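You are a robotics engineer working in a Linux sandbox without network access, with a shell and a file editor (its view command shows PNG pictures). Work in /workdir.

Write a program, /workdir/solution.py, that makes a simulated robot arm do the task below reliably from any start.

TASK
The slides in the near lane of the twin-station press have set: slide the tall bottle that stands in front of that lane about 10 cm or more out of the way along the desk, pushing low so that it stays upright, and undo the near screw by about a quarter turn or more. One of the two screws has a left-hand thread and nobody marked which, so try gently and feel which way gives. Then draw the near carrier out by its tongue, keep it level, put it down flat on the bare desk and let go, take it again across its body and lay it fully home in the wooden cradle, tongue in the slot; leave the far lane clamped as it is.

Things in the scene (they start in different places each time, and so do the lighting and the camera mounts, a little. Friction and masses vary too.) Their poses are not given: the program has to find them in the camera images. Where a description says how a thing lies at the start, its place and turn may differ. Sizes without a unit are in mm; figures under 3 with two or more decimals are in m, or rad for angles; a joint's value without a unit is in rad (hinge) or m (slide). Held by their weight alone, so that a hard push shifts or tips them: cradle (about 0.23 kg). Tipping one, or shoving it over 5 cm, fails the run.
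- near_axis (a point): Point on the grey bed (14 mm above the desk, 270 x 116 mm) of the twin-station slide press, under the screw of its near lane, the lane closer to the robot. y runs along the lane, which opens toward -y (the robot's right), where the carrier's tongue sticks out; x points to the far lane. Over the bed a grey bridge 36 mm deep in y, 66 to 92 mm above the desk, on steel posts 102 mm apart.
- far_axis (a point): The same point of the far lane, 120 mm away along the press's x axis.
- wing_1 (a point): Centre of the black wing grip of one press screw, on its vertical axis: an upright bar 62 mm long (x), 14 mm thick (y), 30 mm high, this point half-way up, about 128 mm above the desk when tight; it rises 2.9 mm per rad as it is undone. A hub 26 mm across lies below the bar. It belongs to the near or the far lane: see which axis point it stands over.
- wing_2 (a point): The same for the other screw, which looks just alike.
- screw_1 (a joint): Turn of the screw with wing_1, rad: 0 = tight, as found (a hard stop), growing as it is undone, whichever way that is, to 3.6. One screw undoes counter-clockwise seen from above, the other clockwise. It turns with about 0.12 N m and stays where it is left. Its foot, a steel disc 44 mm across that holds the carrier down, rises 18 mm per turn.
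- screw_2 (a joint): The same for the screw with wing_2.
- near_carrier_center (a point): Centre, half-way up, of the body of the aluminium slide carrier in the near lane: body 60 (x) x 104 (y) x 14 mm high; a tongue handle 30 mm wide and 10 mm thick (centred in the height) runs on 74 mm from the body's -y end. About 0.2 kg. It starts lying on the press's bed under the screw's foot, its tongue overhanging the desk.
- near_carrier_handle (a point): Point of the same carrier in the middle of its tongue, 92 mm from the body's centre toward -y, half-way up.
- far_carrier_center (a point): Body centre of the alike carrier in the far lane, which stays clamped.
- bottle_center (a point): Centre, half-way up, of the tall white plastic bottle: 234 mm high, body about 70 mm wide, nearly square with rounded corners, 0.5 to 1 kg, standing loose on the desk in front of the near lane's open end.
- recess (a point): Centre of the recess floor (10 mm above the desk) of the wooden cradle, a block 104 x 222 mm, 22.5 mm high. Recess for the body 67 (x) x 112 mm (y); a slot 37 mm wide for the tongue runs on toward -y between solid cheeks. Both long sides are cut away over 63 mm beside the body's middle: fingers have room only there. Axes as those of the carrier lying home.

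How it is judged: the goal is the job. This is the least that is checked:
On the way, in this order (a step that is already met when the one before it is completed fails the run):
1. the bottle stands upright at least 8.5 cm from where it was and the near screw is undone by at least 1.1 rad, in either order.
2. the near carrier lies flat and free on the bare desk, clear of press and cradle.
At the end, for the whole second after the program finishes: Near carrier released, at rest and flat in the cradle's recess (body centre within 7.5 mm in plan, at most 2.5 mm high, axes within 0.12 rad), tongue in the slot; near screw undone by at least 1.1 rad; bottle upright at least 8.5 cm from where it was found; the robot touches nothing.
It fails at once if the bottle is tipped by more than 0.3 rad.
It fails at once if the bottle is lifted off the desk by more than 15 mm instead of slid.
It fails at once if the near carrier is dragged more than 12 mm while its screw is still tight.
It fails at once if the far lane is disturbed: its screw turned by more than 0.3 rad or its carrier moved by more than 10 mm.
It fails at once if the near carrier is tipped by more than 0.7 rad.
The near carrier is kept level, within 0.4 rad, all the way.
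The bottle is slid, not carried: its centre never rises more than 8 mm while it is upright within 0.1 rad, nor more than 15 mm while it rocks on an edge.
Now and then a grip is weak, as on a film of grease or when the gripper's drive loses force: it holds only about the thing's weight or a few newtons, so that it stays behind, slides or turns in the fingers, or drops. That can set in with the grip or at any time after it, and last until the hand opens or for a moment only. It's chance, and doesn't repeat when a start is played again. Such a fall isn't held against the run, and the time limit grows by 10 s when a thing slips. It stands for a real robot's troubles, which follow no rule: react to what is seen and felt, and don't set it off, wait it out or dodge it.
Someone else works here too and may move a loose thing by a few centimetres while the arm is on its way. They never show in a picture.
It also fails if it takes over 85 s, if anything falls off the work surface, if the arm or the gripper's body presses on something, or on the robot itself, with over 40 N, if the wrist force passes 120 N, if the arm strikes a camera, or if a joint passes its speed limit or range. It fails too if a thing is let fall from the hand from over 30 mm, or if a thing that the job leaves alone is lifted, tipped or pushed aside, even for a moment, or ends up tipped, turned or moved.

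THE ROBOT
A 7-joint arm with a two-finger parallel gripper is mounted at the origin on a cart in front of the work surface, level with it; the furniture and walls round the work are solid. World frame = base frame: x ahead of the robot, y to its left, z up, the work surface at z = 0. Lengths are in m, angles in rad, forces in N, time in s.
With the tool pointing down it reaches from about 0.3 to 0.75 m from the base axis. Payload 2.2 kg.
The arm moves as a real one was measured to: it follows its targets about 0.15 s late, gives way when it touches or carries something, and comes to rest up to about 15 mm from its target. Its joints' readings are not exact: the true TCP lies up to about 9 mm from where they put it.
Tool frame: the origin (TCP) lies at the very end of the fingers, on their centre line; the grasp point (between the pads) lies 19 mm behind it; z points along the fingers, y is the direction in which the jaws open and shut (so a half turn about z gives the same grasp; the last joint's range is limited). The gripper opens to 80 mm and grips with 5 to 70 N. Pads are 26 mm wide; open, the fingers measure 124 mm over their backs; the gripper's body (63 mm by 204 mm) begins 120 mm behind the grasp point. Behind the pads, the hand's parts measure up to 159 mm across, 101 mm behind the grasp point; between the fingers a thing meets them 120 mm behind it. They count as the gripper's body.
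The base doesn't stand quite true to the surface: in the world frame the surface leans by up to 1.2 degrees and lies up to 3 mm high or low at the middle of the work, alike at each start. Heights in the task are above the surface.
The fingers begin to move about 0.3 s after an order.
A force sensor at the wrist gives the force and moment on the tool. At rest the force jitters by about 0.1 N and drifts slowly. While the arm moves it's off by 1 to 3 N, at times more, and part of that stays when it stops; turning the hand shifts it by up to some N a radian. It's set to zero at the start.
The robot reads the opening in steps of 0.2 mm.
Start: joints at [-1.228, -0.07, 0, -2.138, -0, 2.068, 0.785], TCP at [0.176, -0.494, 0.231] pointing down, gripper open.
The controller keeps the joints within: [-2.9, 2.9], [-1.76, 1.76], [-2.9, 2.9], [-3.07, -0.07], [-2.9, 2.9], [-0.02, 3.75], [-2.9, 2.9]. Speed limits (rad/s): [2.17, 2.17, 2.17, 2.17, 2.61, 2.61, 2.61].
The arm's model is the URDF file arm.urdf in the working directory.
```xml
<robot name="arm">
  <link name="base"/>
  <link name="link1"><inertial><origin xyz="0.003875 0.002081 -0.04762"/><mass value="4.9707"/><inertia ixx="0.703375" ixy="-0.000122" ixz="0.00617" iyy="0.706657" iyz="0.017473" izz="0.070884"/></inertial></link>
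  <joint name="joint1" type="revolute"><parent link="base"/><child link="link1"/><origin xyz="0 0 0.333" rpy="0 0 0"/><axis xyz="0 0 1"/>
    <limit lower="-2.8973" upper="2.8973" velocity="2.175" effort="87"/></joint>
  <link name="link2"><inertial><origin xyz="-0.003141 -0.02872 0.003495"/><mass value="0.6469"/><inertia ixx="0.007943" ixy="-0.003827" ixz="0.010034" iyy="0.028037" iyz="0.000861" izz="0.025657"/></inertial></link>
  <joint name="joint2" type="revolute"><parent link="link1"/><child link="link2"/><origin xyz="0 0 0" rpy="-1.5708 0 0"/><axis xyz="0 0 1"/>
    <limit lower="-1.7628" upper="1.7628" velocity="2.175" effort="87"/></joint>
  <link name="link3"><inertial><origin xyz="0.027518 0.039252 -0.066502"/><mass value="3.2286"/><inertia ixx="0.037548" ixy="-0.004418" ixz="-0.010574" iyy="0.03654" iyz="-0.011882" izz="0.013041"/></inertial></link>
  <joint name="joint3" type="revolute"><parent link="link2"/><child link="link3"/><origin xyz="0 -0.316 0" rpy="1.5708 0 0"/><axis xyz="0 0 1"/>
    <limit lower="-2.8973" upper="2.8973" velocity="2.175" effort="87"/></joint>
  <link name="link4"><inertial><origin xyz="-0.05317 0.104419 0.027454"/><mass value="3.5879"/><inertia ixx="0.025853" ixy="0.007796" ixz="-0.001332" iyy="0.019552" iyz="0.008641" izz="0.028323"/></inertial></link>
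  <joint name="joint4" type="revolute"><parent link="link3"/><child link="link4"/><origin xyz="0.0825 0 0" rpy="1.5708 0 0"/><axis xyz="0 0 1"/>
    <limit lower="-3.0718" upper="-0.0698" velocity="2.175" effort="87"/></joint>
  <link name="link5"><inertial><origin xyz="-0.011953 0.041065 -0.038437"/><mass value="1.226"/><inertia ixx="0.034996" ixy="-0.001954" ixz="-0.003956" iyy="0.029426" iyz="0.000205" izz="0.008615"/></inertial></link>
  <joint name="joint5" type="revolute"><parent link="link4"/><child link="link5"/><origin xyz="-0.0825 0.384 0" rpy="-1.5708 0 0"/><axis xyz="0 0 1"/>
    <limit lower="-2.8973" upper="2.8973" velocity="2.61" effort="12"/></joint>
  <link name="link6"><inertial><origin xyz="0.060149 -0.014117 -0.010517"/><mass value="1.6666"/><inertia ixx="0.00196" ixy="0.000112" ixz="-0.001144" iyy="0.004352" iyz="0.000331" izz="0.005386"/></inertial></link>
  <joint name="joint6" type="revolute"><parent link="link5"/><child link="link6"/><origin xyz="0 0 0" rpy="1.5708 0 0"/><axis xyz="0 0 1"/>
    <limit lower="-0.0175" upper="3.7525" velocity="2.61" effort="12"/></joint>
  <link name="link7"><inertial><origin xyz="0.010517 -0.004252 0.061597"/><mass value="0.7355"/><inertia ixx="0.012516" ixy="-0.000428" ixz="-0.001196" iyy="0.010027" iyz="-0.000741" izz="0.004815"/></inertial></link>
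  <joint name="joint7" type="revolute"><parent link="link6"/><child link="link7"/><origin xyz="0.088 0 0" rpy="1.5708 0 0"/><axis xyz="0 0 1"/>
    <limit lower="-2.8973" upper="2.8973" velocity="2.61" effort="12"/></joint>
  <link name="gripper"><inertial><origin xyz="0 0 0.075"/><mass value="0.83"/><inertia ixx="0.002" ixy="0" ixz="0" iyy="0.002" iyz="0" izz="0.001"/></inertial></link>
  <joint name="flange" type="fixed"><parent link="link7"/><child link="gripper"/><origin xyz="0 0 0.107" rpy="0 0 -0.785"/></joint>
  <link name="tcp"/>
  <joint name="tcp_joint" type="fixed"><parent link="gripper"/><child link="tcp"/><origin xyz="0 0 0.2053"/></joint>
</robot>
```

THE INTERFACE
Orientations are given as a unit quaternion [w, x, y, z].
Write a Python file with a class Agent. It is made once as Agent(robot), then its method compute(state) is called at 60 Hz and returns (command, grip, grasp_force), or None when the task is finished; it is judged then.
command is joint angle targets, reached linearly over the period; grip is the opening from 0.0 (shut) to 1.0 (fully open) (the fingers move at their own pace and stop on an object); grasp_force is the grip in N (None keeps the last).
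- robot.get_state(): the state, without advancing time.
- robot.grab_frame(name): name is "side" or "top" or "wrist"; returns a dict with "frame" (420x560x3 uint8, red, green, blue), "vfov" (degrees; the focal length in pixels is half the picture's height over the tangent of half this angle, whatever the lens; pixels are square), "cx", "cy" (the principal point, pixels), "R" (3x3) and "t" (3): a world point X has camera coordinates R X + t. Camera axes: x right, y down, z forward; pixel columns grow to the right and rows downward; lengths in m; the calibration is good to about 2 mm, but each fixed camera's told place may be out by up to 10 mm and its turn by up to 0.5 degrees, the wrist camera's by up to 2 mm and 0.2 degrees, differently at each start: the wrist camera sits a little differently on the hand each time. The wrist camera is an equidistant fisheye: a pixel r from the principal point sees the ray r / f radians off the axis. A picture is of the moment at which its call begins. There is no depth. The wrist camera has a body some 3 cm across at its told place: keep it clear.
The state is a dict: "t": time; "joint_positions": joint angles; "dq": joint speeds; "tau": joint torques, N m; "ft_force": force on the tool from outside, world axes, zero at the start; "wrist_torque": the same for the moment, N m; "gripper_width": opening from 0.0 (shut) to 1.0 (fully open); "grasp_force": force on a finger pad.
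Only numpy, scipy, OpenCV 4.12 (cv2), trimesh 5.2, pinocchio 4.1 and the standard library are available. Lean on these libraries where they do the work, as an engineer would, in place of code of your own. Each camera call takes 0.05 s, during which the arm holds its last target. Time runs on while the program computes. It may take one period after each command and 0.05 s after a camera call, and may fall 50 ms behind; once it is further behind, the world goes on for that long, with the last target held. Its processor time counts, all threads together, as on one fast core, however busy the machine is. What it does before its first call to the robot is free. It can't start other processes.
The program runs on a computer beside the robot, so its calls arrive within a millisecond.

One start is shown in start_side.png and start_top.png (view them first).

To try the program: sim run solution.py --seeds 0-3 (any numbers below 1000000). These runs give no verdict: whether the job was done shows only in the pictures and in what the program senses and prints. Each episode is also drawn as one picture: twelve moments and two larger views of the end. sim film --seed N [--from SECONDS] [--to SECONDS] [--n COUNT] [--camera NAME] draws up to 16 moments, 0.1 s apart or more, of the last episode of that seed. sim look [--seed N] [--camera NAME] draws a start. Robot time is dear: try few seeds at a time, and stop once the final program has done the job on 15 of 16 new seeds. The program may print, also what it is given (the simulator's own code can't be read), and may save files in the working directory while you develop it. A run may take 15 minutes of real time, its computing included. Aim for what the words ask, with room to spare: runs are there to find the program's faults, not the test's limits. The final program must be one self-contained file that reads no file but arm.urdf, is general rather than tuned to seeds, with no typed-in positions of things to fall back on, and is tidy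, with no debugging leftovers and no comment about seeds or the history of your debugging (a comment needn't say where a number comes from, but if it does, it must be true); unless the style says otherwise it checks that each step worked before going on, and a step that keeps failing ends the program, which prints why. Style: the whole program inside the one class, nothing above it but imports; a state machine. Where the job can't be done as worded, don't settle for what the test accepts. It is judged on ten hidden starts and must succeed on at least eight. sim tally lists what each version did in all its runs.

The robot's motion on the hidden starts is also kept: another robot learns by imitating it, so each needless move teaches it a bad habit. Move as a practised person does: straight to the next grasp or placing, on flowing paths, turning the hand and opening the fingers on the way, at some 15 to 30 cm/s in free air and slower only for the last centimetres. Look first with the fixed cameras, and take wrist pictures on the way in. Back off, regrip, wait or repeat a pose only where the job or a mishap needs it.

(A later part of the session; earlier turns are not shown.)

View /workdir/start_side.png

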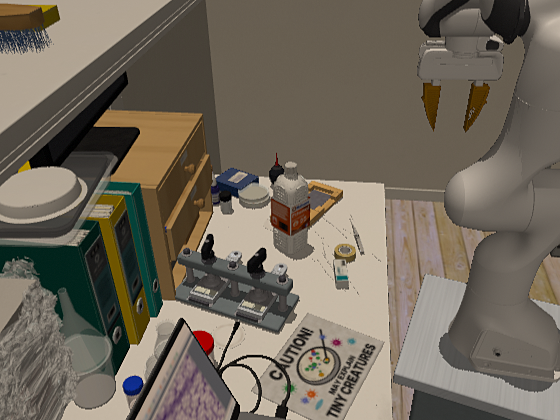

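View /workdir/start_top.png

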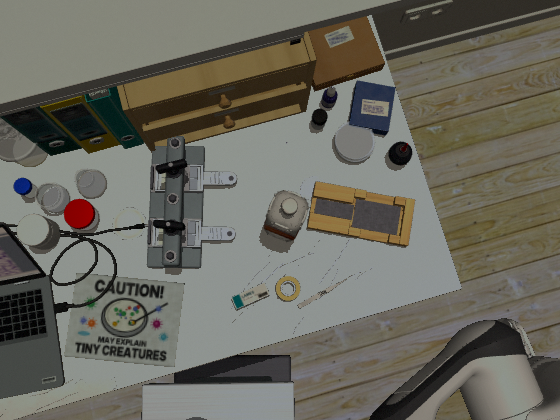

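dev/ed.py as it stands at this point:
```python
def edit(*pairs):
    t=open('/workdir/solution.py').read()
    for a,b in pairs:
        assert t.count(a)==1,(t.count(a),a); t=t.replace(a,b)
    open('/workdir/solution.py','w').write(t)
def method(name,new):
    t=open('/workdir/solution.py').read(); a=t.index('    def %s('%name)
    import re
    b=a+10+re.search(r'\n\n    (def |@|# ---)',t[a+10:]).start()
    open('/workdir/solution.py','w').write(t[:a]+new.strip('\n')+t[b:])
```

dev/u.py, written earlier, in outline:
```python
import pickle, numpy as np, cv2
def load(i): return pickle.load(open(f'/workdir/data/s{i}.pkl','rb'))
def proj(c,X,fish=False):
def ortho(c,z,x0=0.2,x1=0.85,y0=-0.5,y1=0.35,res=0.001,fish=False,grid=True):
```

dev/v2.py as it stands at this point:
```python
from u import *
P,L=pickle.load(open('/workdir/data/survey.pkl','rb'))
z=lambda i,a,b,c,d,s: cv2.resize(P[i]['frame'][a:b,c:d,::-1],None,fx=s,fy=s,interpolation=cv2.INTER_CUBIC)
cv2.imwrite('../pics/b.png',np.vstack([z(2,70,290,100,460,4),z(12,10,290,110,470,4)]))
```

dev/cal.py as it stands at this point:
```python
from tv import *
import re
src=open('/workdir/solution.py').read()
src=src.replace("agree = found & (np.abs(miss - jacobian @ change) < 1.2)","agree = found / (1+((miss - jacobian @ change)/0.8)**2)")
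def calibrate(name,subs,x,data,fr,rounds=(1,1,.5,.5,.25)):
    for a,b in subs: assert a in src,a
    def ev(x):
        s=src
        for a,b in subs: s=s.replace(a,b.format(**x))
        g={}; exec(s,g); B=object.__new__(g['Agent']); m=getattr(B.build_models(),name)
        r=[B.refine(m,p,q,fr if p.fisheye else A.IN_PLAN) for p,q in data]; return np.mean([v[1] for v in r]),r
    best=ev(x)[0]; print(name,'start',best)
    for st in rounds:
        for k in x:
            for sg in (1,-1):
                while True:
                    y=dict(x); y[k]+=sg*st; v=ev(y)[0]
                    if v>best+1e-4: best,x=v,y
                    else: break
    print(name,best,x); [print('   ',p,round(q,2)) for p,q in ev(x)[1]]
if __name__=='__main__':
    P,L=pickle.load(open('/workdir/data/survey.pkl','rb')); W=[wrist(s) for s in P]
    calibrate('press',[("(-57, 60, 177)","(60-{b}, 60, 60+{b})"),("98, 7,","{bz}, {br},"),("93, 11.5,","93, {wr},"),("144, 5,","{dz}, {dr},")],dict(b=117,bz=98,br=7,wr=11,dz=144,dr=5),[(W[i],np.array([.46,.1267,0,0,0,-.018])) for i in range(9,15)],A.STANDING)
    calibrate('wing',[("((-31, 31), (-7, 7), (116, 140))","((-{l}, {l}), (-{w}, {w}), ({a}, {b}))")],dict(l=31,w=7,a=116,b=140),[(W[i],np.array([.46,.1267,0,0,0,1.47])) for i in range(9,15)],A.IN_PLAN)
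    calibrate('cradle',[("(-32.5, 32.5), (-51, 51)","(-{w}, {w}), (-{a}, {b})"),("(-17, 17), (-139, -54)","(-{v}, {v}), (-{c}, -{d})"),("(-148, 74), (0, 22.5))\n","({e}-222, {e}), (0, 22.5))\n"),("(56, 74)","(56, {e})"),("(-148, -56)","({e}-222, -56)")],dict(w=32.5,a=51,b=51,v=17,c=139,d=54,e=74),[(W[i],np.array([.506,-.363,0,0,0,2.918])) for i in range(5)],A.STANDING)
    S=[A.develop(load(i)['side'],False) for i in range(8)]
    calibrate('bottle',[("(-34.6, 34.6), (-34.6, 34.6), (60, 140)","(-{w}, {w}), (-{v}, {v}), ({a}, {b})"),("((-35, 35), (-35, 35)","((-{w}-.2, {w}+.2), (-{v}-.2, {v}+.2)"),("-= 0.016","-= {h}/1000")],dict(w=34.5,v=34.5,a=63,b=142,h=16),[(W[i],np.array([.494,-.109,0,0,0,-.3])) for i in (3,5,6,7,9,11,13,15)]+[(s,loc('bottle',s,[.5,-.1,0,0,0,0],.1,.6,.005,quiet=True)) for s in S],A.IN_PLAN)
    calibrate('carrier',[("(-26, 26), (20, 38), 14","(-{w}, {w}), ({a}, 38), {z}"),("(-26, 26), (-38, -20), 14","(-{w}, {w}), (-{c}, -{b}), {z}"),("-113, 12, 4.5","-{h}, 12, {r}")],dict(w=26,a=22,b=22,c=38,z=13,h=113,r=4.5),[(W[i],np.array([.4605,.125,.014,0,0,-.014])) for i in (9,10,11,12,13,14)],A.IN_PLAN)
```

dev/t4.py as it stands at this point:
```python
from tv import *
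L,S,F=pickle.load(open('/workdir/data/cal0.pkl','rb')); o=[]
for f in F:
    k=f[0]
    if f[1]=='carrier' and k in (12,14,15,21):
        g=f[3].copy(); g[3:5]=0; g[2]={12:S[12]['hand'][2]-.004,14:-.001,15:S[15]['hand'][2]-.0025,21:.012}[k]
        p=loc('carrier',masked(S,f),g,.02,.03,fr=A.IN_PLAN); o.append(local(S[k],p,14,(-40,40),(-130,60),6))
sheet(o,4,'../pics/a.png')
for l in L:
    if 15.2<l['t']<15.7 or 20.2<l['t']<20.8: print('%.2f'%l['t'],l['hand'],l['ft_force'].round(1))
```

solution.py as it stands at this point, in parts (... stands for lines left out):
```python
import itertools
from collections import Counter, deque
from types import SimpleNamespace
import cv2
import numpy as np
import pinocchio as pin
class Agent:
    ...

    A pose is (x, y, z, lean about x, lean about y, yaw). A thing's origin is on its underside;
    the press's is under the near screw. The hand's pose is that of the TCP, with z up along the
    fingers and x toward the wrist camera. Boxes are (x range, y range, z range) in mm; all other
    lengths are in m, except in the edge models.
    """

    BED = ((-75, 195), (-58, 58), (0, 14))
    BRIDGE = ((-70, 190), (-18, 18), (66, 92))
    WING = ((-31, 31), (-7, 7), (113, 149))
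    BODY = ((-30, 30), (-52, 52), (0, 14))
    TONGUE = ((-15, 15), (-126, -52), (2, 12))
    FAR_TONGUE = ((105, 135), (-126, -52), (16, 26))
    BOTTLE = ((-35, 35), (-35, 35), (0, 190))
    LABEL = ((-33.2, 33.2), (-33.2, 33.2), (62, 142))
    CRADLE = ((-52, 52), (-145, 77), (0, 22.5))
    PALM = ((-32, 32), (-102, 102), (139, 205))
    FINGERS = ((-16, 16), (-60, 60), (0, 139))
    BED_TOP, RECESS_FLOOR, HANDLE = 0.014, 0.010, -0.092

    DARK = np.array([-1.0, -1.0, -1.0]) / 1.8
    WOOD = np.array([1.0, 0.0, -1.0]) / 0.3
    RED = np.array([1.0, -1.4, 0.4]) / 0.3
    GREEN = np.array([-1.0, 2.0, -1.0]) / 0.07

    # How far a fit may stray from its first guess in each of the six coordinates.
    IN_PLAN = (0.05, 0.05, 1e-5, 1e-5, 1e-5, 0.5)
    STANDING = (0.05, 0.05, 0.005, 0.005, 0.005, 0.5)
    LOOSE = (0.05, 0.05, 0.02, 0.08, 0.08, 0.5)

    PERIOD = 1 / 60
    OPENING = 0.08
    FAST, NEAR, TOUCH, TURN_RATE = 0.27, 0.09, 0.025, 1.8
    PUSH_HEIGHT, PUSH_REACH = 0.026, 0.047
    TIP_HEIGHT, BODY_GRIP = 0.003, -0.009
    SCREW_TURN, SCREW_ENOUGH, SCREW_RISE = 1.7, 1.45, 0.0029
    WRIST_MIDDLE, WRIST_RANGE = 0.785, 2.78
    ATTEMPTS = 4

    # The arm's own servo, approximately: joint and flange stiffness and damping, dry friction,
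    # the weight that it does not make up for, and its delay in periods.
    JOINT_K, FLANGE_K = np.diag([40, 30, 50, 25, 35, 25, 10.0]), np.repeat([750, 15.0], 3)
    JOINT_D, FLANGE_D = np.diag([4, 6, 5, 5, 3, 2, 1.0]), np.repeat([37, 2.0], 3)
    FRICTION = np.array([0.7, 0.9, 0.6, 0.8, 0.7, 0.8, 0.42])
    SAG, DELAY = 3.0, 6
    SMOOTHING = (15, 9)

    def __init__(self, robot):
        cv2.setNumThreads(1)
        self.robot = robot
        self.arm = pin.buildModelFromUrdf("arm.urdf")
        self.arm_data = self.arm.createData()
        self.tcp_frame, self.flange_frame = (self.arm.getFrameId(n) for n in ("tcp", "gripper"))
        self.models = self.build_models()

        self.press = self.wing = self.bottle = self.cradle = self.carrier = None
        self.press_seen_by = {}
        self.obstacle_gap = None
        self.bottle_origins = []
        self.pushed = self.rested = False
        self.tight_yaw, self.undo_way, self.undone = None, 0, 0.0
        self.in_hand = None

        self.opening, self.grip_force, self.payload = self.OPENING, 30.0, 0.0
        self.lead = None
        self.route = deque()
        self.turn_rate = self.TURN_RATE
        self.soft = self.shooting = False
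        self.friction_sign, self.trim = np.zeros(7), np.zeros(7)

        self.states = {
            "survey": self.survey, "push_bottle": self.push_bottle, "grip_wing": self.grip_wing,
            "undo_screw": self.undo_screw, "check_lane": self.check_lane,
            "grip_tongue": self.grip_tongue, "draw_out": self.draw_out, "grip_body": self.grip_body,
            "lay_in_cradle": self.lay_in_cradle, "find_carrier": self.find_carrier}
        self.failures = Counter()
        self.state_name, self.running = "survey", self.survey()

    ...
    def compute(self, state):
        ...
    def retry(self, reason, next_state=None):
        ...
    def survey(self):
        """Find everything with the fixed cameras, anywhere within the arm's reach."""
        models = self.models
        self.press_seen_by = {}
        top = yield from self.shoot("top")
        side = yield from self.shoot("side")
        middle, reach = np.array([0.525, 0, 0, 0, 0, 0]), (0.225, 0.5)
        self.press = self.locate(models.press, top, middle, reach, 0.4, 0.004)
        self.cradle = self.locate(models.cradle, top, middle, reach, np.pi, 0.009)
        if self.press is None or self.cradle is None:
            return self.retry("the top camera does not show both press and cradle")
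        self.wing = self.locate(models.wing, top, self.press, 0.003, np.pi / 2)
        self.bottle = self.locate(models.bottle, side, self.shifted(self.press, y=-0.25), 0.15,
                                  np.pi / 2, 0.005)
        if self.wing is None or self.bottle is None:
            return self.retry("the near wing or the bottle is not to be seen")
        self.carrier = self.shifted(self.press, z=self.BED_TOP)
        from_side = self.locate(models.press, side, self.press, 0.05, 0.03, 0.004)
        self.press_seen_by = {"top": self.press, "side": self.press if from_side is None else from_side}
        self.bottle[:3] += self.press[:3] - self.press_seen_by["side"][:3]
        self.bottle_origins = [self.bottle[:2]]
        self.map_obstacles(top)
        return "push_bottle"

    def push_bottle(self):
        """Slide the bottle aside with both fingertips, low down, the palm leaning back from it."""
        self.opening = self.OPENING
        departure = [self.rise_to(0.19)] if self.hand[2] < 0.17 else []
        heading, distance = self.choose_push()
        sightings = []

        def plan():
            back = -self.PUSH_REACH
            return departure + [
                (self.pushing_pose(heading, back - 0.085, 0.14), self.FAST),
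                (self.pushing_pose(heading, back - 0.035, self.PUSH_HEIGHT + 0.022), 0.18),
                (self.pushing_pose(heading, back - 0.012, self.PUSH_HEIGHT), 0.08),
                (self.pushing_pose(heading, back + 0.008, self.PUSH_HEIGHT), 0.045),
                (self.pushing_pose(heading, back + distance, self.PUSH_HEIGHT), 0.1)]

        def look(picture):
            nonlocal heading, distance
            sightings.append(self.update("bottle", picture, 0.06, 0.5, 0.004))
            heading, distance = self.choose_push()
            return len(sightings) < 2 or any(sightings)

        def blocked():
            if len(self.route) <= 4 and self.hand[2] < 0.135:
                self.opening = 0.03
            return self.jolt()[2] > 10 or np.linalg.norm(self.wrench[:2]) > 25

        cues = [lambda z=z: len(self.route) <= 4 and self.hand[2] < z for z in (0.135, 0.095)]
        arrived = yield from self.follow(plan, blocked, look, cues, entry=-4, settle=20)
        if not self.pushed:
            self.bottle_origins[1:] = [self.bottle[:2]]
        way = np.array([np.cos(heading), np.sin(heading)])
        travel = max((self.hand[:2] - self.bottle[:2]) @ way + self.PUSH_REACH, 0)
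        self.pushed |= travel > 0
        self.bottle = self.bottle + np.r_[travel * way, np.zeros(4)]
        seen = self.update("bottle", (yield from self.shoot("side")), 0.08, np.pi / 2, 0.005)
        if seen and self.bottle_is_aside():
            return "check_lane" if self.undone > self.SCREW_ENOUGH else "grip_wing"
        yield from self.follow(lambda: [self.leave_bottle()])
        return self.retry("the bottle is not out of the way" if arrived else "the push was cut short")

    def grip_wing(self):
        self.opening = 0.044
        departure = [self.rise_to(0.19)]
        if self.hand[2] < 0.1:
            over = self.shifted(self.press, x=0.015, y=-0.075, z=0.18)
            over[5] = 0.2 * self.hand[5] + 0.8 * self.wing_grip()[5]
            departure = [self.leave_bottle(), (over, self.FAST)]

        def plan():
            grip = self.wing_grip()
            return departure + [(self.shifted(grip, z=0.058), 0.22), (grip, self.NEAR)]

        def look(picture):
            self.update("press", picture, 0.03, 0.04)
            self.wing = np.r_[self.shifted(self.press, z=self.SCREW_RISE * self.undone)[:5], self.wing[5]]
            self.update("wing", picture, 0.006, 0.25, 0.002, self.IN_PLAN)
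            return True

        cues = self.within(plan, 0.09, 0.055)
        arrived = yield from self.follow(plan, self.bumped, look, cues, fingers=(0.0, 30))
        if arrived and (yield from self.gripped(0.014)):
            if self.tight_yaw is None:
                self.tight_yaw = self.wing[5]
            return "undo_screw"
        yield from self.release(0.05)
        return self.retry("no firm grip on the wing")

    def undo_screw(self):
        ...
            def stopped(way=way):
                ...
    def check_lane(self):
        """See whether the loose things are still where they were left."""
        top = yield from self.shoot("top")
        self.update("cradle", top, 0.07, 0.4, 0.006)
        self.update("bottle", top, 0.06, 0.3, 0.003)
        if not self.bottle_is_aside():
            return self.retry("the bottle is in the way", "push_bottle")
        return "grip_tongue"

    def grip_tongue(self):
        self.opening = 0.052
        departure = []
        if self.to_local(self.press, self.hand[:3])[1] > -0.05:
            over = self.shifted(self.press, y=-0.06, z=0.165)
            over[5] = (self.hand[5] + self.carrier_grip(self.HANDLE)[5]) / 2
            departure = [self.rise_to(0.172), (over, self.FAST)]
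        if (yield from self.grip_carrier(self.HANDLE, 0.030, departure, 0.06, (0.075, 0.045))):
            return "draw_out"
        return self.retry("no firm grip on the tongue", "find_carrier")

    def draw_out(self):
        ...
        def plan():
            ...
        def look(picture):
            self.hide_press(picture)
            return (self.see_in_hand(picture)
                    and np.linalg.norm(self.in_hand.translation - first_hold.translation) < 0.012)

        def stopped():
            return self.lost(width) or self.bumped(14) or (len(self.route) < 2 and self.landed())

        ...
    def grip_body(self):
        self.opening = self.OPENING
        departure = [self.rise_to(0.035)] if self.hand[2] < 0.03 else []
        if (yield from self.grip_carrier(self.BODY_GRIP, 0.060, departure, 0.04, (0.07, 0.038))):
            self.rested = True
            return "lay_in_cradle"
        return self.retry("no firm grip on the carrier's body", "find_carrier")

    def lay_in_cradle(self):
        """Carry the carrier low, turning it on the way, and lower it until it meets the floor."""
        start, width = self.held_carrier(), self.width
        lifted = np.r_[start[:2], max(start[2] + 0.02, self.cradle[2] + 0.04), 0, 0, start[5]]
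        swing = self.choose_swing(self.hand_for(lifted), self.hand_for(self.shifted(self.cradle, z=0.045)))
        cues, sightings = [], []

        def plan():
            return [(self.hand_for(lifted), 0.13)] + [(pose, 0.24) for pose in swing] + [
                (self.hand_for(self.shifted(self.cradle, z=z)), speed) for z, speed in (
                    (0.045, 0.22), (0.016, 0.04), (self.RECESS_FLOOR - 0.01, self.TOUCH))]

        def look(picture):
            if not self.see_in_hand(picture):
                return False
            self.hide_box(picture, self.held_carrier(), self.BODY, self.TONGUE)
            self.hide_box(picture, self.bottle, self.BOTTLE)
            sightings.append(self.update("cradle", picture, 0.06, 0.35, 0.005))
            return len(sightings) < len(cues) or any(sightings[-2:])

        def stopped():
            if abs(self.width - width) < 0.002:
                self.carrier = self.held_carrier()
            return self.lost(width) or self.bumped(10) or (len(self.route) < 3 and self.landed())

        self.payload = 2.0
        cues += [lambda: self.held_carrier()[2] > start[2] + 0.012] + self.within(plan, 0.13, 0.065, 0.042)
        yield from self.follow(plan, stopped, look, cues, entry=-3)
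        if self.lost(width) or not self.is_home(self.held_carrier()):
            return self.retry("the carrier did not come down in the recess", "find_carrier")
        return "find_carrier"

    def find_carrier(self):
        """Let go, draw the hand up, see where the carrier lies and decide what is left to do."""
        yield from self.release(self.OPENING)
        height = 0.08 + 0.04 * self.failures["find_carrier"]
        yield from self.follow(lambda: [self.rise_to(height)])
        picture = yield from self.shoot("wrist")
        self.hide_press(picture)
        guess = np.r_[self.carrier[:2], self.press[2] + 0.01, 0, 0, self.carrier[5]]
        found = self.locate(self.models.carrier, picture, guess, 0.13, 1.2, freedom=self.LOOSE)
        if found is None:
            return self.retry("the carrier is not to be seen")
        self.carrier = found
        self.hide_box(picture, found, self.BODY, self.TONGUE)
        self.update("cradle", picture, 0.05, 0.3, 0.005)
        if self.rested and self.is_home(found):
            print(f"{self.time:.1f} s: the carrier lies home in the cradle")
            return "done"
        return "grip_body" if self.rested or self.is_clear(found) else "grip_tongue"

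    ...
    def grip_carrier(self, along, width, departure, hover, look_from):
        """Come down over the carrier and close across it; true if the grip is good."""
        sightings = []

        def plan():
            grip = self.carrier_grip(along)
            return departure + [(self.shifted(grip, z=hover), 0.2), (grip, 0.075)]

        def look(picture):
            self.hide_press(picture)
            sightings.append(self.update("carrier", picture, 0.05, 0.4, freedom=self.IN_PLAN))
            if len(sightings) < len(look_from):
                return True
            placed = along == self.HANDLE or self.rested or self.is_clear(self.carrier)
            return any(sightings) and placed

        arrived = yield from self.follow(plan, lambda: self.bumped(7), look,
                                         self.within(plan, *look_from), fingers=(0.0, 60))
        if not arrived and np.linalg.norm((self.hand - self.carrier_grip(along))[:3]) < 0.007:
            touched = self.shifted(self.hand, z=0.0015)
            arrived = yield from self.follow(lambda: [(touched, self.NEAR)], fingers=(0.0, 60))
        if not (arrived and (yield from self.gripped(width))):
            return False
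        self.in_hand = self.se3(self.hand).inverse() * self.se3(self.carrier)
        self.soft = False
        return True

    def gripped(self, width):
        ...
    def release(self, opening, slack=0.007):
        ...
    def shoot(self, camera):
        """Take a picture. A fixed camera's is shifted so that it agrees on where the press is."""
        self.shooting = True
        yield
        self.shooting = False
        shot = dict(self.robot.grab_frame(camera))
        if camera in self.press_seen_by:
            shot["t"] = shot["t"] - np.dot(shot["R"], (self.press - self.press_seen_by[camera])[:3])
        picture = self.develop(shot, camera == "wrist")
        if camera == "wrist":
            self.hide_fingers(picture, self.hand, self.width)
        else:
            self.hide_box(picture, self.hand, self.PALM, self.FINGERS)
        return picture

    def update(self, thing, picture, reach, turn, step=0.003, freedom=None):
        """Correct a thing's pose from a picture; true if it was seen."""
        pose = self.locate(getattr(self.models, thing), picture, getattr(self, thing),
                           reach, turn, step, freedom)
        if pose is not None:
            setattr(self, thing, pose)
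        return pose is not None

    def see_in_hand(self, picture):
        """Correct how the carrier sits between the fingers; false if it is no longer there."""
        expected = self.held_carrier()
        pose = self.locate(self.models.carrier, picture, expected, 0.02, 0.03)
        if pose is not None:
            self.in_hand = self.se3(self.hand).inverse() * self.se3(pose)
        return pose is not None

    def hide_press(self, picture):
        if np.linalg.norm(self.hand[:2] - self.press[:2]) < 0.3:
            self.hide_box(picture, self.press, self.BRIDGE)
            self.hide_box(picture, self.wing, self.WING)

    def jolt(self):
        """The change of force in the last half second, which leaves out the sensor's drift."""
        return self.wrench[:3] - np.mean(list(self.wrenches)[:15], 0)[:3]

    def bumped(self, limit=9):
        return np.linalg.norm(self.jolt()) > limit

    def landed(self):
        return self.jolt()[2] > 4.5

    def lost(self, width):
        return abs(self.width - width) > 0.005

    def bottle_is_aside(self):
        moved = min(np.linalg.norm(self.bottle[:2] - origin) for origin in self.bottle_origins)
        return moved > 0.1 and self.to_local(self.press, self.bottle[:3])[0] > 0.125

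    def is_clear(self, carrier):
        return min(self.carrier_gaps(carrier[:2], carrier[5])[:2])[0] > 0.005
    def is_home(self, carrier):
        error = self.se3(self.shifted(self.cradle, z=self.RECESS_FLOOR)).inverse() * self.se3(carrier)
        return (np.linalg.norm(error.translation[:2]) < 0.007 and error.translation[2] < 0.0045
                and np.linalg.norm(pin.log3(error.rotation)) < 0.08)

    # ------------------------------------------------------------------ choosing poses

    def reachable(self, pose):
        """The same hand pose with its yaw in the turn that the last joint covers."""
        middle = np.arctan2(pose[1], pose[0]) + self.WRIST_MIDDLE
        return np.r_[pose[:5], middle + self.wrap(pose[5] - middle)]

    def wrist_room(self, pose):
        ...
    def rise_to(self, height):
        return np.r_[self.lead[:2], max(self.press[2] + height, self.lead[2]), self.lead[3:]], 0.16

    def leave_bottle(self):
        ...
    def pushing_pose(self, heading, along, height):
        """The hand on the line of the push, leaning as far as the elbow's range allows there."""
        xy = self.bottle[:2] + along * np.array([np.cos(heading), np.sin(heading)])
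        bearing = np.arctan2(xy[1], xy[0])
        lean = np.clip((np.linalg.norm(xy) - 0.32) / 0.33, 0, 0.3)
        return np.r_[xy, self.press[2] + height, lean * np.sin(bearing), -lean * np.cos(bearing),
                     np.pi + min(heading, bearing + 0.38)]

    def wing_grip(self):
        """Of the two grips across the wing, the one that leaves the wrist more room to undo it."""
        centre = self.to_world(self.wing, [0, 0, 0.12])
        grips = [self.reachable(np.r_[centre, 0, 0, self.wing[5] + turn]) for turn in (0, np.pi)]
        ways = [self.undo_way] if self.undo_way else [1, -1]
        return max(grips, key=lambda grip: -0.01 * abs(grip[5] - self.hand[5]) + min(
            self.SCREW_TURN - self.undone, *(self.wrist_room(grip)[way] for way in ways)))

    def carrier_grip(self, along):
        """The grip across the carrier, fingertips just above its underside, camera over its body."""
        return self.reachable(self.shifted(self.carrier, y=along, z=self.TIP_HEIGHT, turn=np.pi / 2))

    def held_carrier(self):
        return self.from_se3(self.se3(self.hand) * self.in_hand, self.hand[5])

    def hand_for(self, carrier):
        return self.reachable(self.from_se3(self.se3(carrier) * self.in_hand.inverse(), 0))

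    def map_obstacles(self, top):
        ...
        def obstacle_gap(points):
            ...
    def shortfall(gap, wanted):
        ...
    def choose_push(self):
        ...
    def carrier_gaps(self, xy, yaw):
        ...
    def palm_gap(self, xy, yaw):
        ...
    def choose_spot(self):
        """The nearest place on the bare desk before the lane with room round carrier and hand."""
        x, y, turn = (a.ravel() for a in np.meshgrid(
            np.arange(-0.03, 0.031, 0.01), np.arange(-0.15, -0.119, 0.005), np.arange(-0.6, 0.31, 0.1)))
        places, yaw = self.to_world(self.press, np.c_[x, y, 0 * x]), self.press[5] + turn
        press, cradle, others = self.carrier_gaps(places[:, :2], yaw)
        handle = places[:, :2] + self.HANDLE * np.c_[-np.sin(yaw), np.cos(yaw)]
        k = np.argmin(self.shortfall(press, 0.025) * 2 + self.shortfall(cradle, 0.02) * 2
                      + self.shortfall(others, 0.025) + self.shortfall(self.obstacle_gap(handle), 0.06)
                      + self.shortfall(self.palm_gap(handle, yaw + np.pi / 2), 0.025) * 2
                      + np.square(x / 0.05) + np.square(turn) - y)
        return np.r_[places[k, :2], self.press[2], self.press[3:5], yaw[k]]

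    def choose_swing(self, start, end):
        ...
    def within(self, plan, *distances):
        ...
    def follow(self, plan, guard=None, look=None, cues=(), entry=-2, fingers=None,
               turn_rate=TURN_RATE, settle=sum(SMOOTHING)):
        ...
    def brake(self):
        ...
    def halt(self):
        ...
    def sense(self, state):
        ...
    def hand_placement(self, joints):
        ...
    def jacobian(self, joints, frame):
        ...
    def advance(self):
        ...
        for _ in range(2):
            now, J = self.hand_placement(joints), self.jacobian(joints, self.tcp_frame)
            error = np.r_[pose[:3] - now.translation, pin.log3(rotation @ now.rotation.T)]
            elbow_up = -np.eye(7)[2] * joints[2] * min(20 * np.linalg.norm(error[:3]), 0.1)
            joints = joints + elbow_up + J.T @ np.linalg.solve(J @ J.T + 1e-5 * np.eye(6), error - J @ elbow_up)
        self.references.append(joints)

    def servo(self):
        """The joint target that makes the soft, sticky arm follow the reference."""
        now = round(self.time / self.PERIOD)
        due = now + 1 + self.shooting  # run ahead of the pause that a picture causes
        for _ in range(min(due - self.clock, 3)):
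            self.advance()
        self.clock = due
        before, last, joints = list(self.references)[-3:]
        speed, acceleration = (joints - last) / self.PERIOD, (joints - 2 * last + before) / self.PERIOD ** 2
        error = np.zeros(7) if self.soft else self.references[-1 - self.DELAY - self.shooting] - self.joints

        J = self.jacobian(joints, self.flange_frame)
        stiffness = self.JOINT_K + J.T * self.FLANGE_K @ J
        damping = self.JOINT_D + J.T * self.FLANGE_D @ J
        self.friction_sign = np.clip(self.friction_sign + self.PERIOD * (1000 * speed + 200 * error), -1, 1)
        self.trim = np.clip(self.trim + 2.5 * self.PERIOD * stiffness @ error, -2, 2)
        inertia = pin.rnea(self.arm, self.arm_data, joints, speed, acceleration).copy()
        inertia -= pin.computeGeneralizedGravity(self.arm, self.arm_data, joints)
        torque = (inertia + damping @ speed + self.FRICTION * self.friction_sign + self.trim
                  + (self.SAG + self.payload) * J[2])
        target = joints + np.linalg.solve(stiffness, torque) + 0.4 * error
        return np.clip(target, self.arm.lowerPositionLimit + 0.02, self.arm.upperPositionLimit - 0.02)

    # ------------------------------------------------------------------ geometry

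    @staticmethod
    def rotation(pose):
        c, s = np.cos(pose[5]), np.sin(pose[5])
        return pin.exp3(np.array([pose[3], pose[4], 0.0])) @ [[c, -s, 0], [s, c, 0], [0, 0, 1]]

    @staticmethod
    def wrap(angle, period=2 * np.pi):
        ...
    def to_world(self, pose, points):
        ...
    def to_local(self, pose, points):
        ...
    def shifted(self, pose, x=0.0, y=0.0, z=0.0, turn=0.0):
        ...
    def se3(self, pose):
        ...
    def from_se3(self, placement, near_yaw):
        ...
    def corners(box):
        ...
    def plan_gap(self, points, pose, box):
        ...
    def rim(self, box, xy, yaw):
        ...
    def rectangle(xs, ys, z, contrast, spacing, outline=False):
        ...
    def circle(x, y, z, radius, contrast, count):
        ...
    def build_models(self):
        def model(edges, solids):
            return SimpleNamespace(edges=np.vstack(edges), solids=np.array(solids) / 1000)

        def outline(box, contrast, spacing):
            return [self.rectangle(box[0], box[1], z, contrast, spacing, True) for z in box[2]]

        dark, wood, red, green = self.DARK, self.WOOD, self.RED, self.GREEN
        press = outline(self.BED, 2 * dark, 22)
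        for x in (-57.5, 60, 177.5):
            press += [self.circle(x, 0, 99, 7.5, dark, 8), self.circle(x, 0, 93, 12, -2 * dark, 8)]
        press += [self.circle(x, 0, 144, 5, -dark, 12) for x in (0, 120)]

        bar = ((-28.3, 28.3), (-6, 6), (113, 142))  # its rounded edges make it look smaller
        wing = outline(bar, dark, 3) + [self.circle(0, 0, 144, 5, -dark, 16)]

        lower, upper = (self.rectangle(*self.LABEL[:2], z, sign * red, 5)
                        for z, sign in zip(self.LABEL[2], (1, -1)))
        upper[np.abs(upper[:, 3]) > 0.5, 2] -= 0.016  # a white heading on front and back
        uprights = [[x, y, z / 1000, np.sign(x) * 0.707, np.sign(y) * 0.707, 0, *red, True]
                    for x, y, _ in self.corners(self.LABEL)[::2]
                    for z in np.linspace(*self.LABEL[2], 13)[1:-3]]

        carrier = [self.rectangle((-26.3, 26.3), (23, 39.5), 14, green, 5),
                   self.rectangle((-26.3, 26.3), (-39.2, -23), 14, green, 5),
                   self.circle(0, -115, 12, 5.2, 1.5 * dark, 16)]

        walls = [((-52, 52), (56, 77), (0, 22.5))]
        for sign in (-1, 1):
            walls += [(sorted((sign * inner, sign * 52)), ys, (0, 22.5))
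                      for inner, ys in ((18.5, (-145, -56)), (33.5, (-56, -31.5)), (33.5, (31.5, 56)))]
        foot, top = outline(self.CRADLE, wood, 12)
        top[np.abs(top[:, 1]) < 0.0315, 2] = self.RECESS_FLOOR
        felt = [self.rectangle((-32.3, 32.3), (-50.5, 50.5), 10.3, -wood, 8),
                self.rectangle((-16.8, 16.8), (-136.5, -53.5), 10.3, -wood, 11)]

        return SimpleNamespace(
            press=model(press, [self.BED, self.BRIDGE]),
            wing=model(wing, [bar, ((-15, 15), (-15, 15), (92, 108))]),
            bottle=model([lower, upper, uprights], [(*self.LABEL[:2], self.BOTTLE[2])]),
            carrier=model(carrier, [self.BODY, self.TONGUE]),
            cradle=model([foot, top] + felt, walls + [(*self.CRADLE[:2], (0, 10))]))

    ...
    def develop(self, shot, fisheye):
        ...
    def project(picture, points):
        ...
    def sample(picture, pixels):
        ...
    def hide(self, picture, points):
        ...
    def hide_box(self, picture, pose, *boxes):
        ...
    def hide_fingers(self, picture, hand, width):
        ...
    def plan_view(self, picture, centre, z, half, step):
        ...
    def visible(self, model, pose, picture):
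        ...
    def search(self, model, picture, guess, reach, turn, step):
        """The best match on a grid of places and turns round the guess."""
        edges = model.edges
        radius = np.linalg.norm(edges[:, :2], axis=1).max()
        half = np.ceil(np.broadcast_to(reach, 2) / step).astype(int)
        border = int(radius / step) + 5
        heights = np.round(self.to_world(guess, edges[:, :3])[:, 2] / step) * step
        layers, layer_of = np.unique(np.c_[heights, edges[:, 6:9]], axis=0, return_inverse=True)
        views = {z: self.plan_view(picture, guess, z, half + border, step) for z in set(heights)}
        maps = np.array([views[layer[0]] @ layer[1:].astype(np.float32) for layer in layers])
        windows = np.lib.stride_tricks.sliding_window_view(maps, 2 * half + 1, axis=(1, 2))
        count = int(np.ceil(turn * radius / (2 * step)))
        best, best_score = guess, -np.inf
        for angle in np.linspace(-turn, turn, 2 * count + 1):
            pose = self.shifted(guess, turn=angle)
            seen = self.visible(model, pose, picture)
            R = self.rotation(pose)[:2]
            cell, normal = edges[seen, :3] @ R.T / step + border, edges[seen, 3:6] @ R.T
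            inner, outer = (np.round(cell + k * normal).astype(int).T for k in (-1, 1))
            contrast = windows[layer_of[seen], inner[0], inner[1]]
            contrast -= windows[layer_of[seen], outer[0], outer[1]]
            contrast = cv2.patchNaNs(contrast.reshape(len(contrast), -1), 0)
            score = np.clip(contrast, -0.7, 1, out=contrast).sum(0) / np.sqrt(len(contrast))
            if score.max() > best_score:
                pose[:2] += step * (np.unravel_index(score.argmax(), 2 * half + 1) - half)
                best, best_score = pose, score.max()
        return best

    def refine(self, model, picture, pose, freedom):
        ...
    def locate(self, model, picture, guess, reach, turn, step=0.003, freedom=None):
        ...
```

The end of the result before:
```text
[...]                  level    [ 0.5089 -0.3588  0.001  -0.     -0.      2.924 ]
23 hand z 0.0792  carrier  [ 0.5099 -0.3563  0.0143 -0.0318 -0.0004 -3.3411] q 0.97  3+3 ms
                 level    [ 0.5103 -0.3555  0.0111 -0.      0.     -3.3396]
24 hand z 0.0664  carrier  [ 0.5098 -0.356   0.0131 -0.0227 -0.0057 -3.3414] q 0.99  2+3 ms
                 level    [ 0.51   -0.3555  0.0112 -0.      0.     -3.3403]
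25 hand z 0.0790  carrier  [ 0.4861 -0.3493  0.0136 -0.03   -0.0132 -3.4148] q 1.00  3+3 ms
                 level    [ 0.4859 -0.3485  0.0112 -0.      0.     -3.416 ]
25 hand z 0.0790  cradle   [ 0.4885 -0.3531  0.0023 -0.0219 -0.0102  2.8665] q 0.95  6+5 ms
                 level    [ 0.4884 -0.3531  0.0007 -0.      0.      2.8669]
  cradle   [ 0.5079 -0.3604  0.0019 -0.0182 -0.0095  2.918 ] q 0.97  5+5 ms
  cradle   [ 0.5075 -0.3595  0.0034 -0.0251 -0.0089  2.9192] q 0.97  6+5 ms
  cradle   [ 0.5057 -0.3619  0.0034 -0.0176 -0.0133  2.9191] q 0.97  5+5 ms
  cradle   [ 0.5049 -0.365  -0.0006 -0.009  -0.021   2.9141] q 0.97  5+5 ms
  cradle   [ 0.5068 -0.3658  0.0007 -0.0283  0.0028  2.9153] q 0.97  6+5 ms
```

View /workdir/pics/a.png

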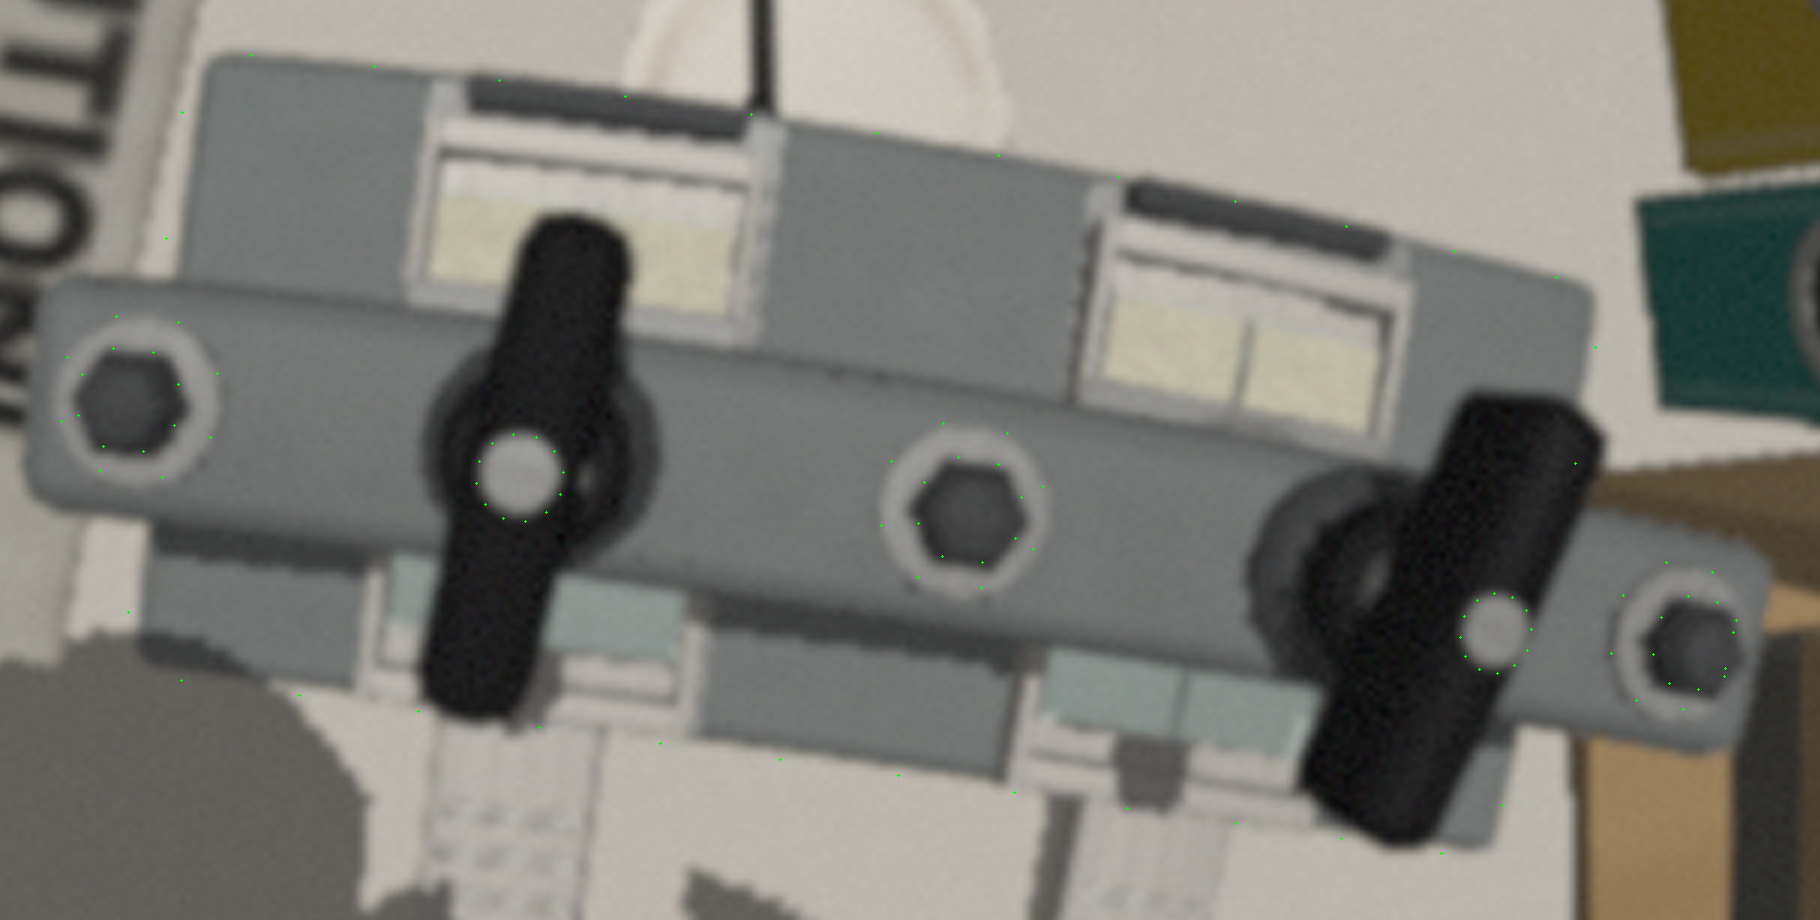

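```bash
cd /workdir/dev; cat > cal3.py <<'E'
from cal import *
P,L=pickle.load(open('/workdir/data/survey.pkl','rb')); W=[wrist(s) for s in P]
calibrate('press',[("((-75, 195), (-58, 58), (0, 14))","((60-{w}, 60+{w}), (-{c}, {d}), (0, 14))"),("(-57.5, 60, 177.5)","(60-{b}, 60, 60+{b})"),("99, 7.5,","{bz}, {br},"),("93, 12,","93, {wr},")],dict(w=134,c=55.5,d=59.5,b=118,bz=99,br=7.5,wr=12),[(W[i],np.array([.461,.124,-.004,-.018,-.008,-.018])) for i in range(9,15)],(.05,.05,.005,.002,.002,.1))
E
OMP_NUM_THREADS=1 python cal3.py
python - <<'E'
from ed import *
edit(("0.014, 0.010, -0.092","0.014, 0.010, -0.084\n    DESK_LEAN = (-0.018, -0.008)  # of the desk against the arm's base, measured with the wrist camera"),
("(0.05, 0.05, 0.005, 0.005, 0.005, 0.5)","(0.05, 0.05, 0.005, 0.002, 0.002, 0.5)"),
("np.array([0.525, 0, 0, 0, 0, 0])","np.array([0.525, 0, 0, *self.DESK_LEAN, 0])"),
("""                pose[:2] += step * (np.unravel_index(score.argmax(), 2 * half + 1) - half)
""","""                dx, dy = step * (np.unravel_index(score.argmax(), 2 * half + 1) - half)
                pose[:3] += dx, dy, pose[3] * dy - pose[4] * dx
"""),
("        self.carrier = self.shifted(self.press, z=self.BED_TOP)\n",""),
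("""            return self.retry("the bottle is in the way", "push_bottle")
""","""            return self.retry("the bottle is in the way", "push_bottle")
        self.carrier = self.shifted(self.press, z=self.BED_TOP)
"""),
("0.27, 0.09, 0.025, 1.8","0.27, 0.09, 0.02, 1.8"),
("SAG, DELAY = 3.0, 6","SAG, DELAY = 3.0, 5"),
("""        shot = dict(self.robot.grab_frame(camera))
""","""        shot = dict(self.robot.grab_frame(camera))
"""),
("""            self.hide_box(picture, self.hand, self.PALM, self.FINGERS)
""","""            self.hide_box(picture, self.hand, self.PALM, self.FINGERS)
        picture.hand = self.se3(self.hand)
        self.sense(self.robot.get_state())
"""),
("""        self.bottle = self.bottle + np.r_[travel * way, np.zeros(4)]
        seen = self.update("bottle", (yield from self.shoot("side")), 0.08, np.pi / 2, 0.005)
        if seen and self.bottle_is_aside():
            return "check_lane" if self.undone > self.SCREW_ENOUGH else "grip_wing"
        yield from self.follow(lambda: [self.leave_bottle()])
        return self.retry("the bottle is not out of the way" if arrived else "the push was cut short")
""","""        squared_up = self.bottle[5] + self.wrap(self.hand[5] - self.bottle[5], np.pi / 2)
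        self.bottle = self.on_desk(self.bottle[:2] + travel * way, squared_up)
        if not (arrived and self.pad_force > 0.1 and self.bottle_is_aside()):
            yield from self.follow(lambda: [self.leave_bottle(), plan()[-5]])
            if not (self.update("bottle", (yield from self.shoot("side")), 0.15, np.pi / 2, 0.005)
                    and self.bottle_is_aside()):
                return self.retry("the bottle is not out of the way")
        return "check_lane" if self.undone > self.SCREW_ENOUGH else "grip_wing"
"""),
("departure = [self.rise_to(0.19)] if self.hand[2] < 0.17 else []","departure = [self.rise_to(0.19)] if self.over_press() else []"),
("        if self.to_local(self.press, self.hand[:3])[1] > -0.05:\n","        if self.over_press():\n"),
("        if self.hand[2] < 0.1:\n","        if not self.over_press():\n"),
("    def bottle_is_aside(self):","""    def over_press(self):
        return self.to_local(self.press, self.hand[:3])[1] > -0.05

    def bottle_is_aside(self):"""),
("    def reachable(self, pose):","""    def on_desk(self, xy, yaw, height=0.0):
        dx, dy = xy - self.press[:2]
        z = self.press[2] + self.DESK_LEAN[0] * dy - self.DESK_LEAN[1] * dx
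        return np.r_[xy, z + height, self.DESK_LEAN, yaw]

    def reachable(self, pose):"""),
("        return np.r_[self.lead[:2], max(self.press[2] + height, self.lead[2]), self.lead[3:]], 0.16","        z = max(self.on_desk(self.lead[:2], 0, height)[2], self.lead[2])\n        return np.r_[self.lead[:2], z, self.lead[3:]], 0.16"),
("np.r_[xy, self.press[2] + height, lean","np.r_[self.on_desk(xy, 0, height)[:3], lean"),
("np.r_[centre, 0, 0, self.wing[5] + turn]","self.shifted(self.wing, z=0.121, turn=turn)"),
("        centre = self.to_world(self.wing, [0, 0, 0.12])\n",""),
("np.r_[places[k, :2], self.press[2], self.press[3:5], yaw[k]]","self.on_desk(places[k, :2], yaw[k])"),
("(len(self.route) < 2 and self.landed())","self.landed(spot)"),
("def landed(self):\n        return self.jolt()[2] > 4.5","def landed(self, place):\n        return self.held_carrier()[2] < place[2] + 0.004 and self.jolt()[2] > 3.2"),
("fingers=(0.0, 60))\n        if not arrived","fingers=(0.0, 65))\n        if not arrived"),("fingers=(0.0, 60))\n        if not (arr","fingers=(0.0, 65))\n        if not (arr"),
("0.04, (0.07, 0.038)","0.045, (0.075, 0.036)"),
)
method('see_in_hand','''
    def see_in_hand(self, picture):
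        """Correct how the carrier sits between the fingers, and blank it; false if it is gone."""
        expected = self.from_se3(picture.hand * self.in_hand, 0)
        pose = self.locate(self.models.carrier, picture, expected, 0.02, 0.03, freedom=self.LOOSE)
        if pose is not None and np.all(np.abs(pose - expected)[2:5] < (0.004, 0.04, 0.04)):
            pose[2:5] = expected[2:5]
            pose = self.locate(self.models.carrier, picture, pose, 0, 0, freedom=self.IN_PLAN)
        if pose is None:
            return False
        self.in_hand = picture.hand.inverse() * self.se3(pose)
        self.hide_box(picture, pose, self.BODY, self.TONGUE)
        return True
''')
method('lay_in_cradle','''
    def lay_in_cradle(self):
        """Carry the carrier low, turning it on the way, and lower it until it meets the floor."""
        start, width = self.held_carrier(), self.width
        departure = [(self.hand_for(self.on_desk(start[:2], start[5], 0.042)), 0.13)]
        above = self.hand_for(self.shifted(self.cradle, z=0.045))
        departure += [(pose, 0.24) for pose in self.choose_swing(departure[0][0], above)]
        sightings = []

        def plan():
            return departure + [(self.hand_for(self.shifted(self.cradle, z=z)), speed) for z, speed in (
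                (0.045, 0.15), (0.017, 0.035), (self.RECESS_FLOOR - 0.012, self.TOUCH))]

        def look(picture):
            if not self.see_in_hand(picture):
                return False
            self.hide_box(picture, self.bottle, self.BOTTLE)
            sightings.append(self.update("cradle", picture, 0.06, 0.35, 0.005))
            return len(sightings) < 2 or any(sightings)

        def stopped():
            if abs(self.width - width) < 0.002:
                self.carrier = self.held_carrier()
            return self.lost(width) or self.bumped(7) or self.landed(self.home())

        self.payload = 2.0
        yield from self.follow(plan, stopped, look, self.within(plan, 0.11, 0.045), entry=-3)
        if self.lost(width):
            return self.retry("the carrier slipped from the fingers", "find_carrier")
        if not self.is_home(self.held_carrier()):
            held = self.see_in_hand((yield from self.shoot("wrist")))
            square = np.linalg.norm(self.in_hand.rotation[:2, 2]) < 0.1
            again = held and square and self.failures["lay_in_cradle"] % 2 == 0
            return self.retry("the carrier did not come down in the recess", None if again else "find_carrier")
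        return "find_carrier"
''')
edit(("""        guess = np.r_[self.carrier[:2], self.press[2] + 0.01, 0, 0, self.carrier[5]]
""","""        guess = self.on_desk(self.carrier[:2], self.carrier[5], self.RECESS_FLOOR)
"""),
("""        if found is None:
            return self.retry("the carrier is not""","""        if found is not None and np.linalg.norm(found[3:5] - self.DESK_LEAN) < 0.045:
            found[3:5] = self.DESK_LEAN
            found = self.locate(self.models.carrier, picture, found, 0, 0)
        if found is None:
            return self.retry("the carrier is not"""),
("self.se3(self.shifted(self.cradle, z=self.RECESS_FLOOR)).inverse()","self.se3(self.home()).inverse()"),
("    def held_carrier(self):","    def home(self):\n        return self.shifted(self.cradle, z=self.RECESS_FLOOR)\n\n    def held_carrier(self):"))
method('servo','''
    def servo(self):
        """The joint target that makes the soft, sticky arm follow the reference."""
        due = round(self.time / self.PERIOD) + 1
        for _ in range(min(due - self.clock, 4)):
            self.advance()
        self.clock = due
        before, last, joints = list(self.references)[-3:]
        speed, acceleration = (joints - last) / self.PERIOD, (joints - 2 * last + before) / self.PERIOD ** 2
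        expected = 0.6 * self.references[-1 - self.DELAY] + 0.4 * self.references[-2 - self.DELAY]
        error = np.zeros(7) if self.soft else expected - self.joints

        J = self.jacobian(joints, self.flange_frame)
        stiffness = self.JOINT_K + J.T * self.FLANGE_K @ J
        damping = self.JOINT_D + J.T * self.FLANGE_D @ J
        self.friction_sign = np.clip(self.friction_sign + self.PERIOD * (1000 * speed + 200 * error), -1, 1)
        trim_rate = 2.5 / (1 + (np.abs(speed).max() / 0.4) ** 2)
        self.trim = np.clip(self.trim + trim_rate * self.PERIOD * stiffness @ error, -2, 2)
        inertia = pin.rnea(self.arm, self.arm_data, joints, speed, acceleration).copy()
        inertia -= pin.computeGeneralizedGravity(self.arm, self.arm_data, joints)
        torque = (inertia + damping @ speed + self.FRICTION * self.friction_sign + self.trim
                  + (self.SAG + self.payload) * J[2])
        target = joints + np.linalg.solve(stiffness, torque) + 0.4 * error
        if self.shooting:
            target += 0.025 * speed  # run ahead by half the pause that the picture causes
        return np.clip(target, self.arm.lowerPositionLimit + 0.02, self.arm.upperPositionLimit - 0.02)
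''')
E
python - <<'E'
from u import *
L,S,F=pickle.load(open('/workdir/data/cal0.pkl','rb')); print([round(l['grasp_force'],2) for l in L if 3.2<l['t']<5.6][::4])
E
```

```text
press start 0.6114322734369113
press 0.67808327053336 {'w': 133, 'c': 53.5, 'd': 60.5, 'b': 118.25, 'bz': 97.75, 'br': 8.0, 'wr': 12}
    [ 0.461   0.1238 -0.0011 -0.0174 -0.0082 -0.0193] 0.68
    [ 0.4609  0.1245 -0.0018 -0.0173 -0.008  -0.0189] 0.65
    [ 0.4604  0.1229 -0.0023 -0.0193 -0.0081 -0.0181] 0.73
    [ 0.4597  0.1243 -0.0025 -0.019  -0.0075 -0.0173] 0.65
    [ 0.4612  0.1226 -0.0015 -0.0181 -0.008  -0.0202] 0.71
    [ 0.4618  0.124  -0.0001 -0.0186 -0.0081 -0.0163] 0.66
[0.0, 0.0, 0.0, 0.0, 0.0, 0.86, 0.89, 1.01, 1.04, 0.89, 0.83, 0.85, 0.96, 0.98, 0.91, 0.95, 0.97, 0.94, 0.91, 0.92, 0.96, 0.98, 0.99, 1.0, 0.96, 0.81, 0.8, 0.81, 0.82, 0.82, 0.41, 0.0, 0.0, 0.0, 0.0]
```

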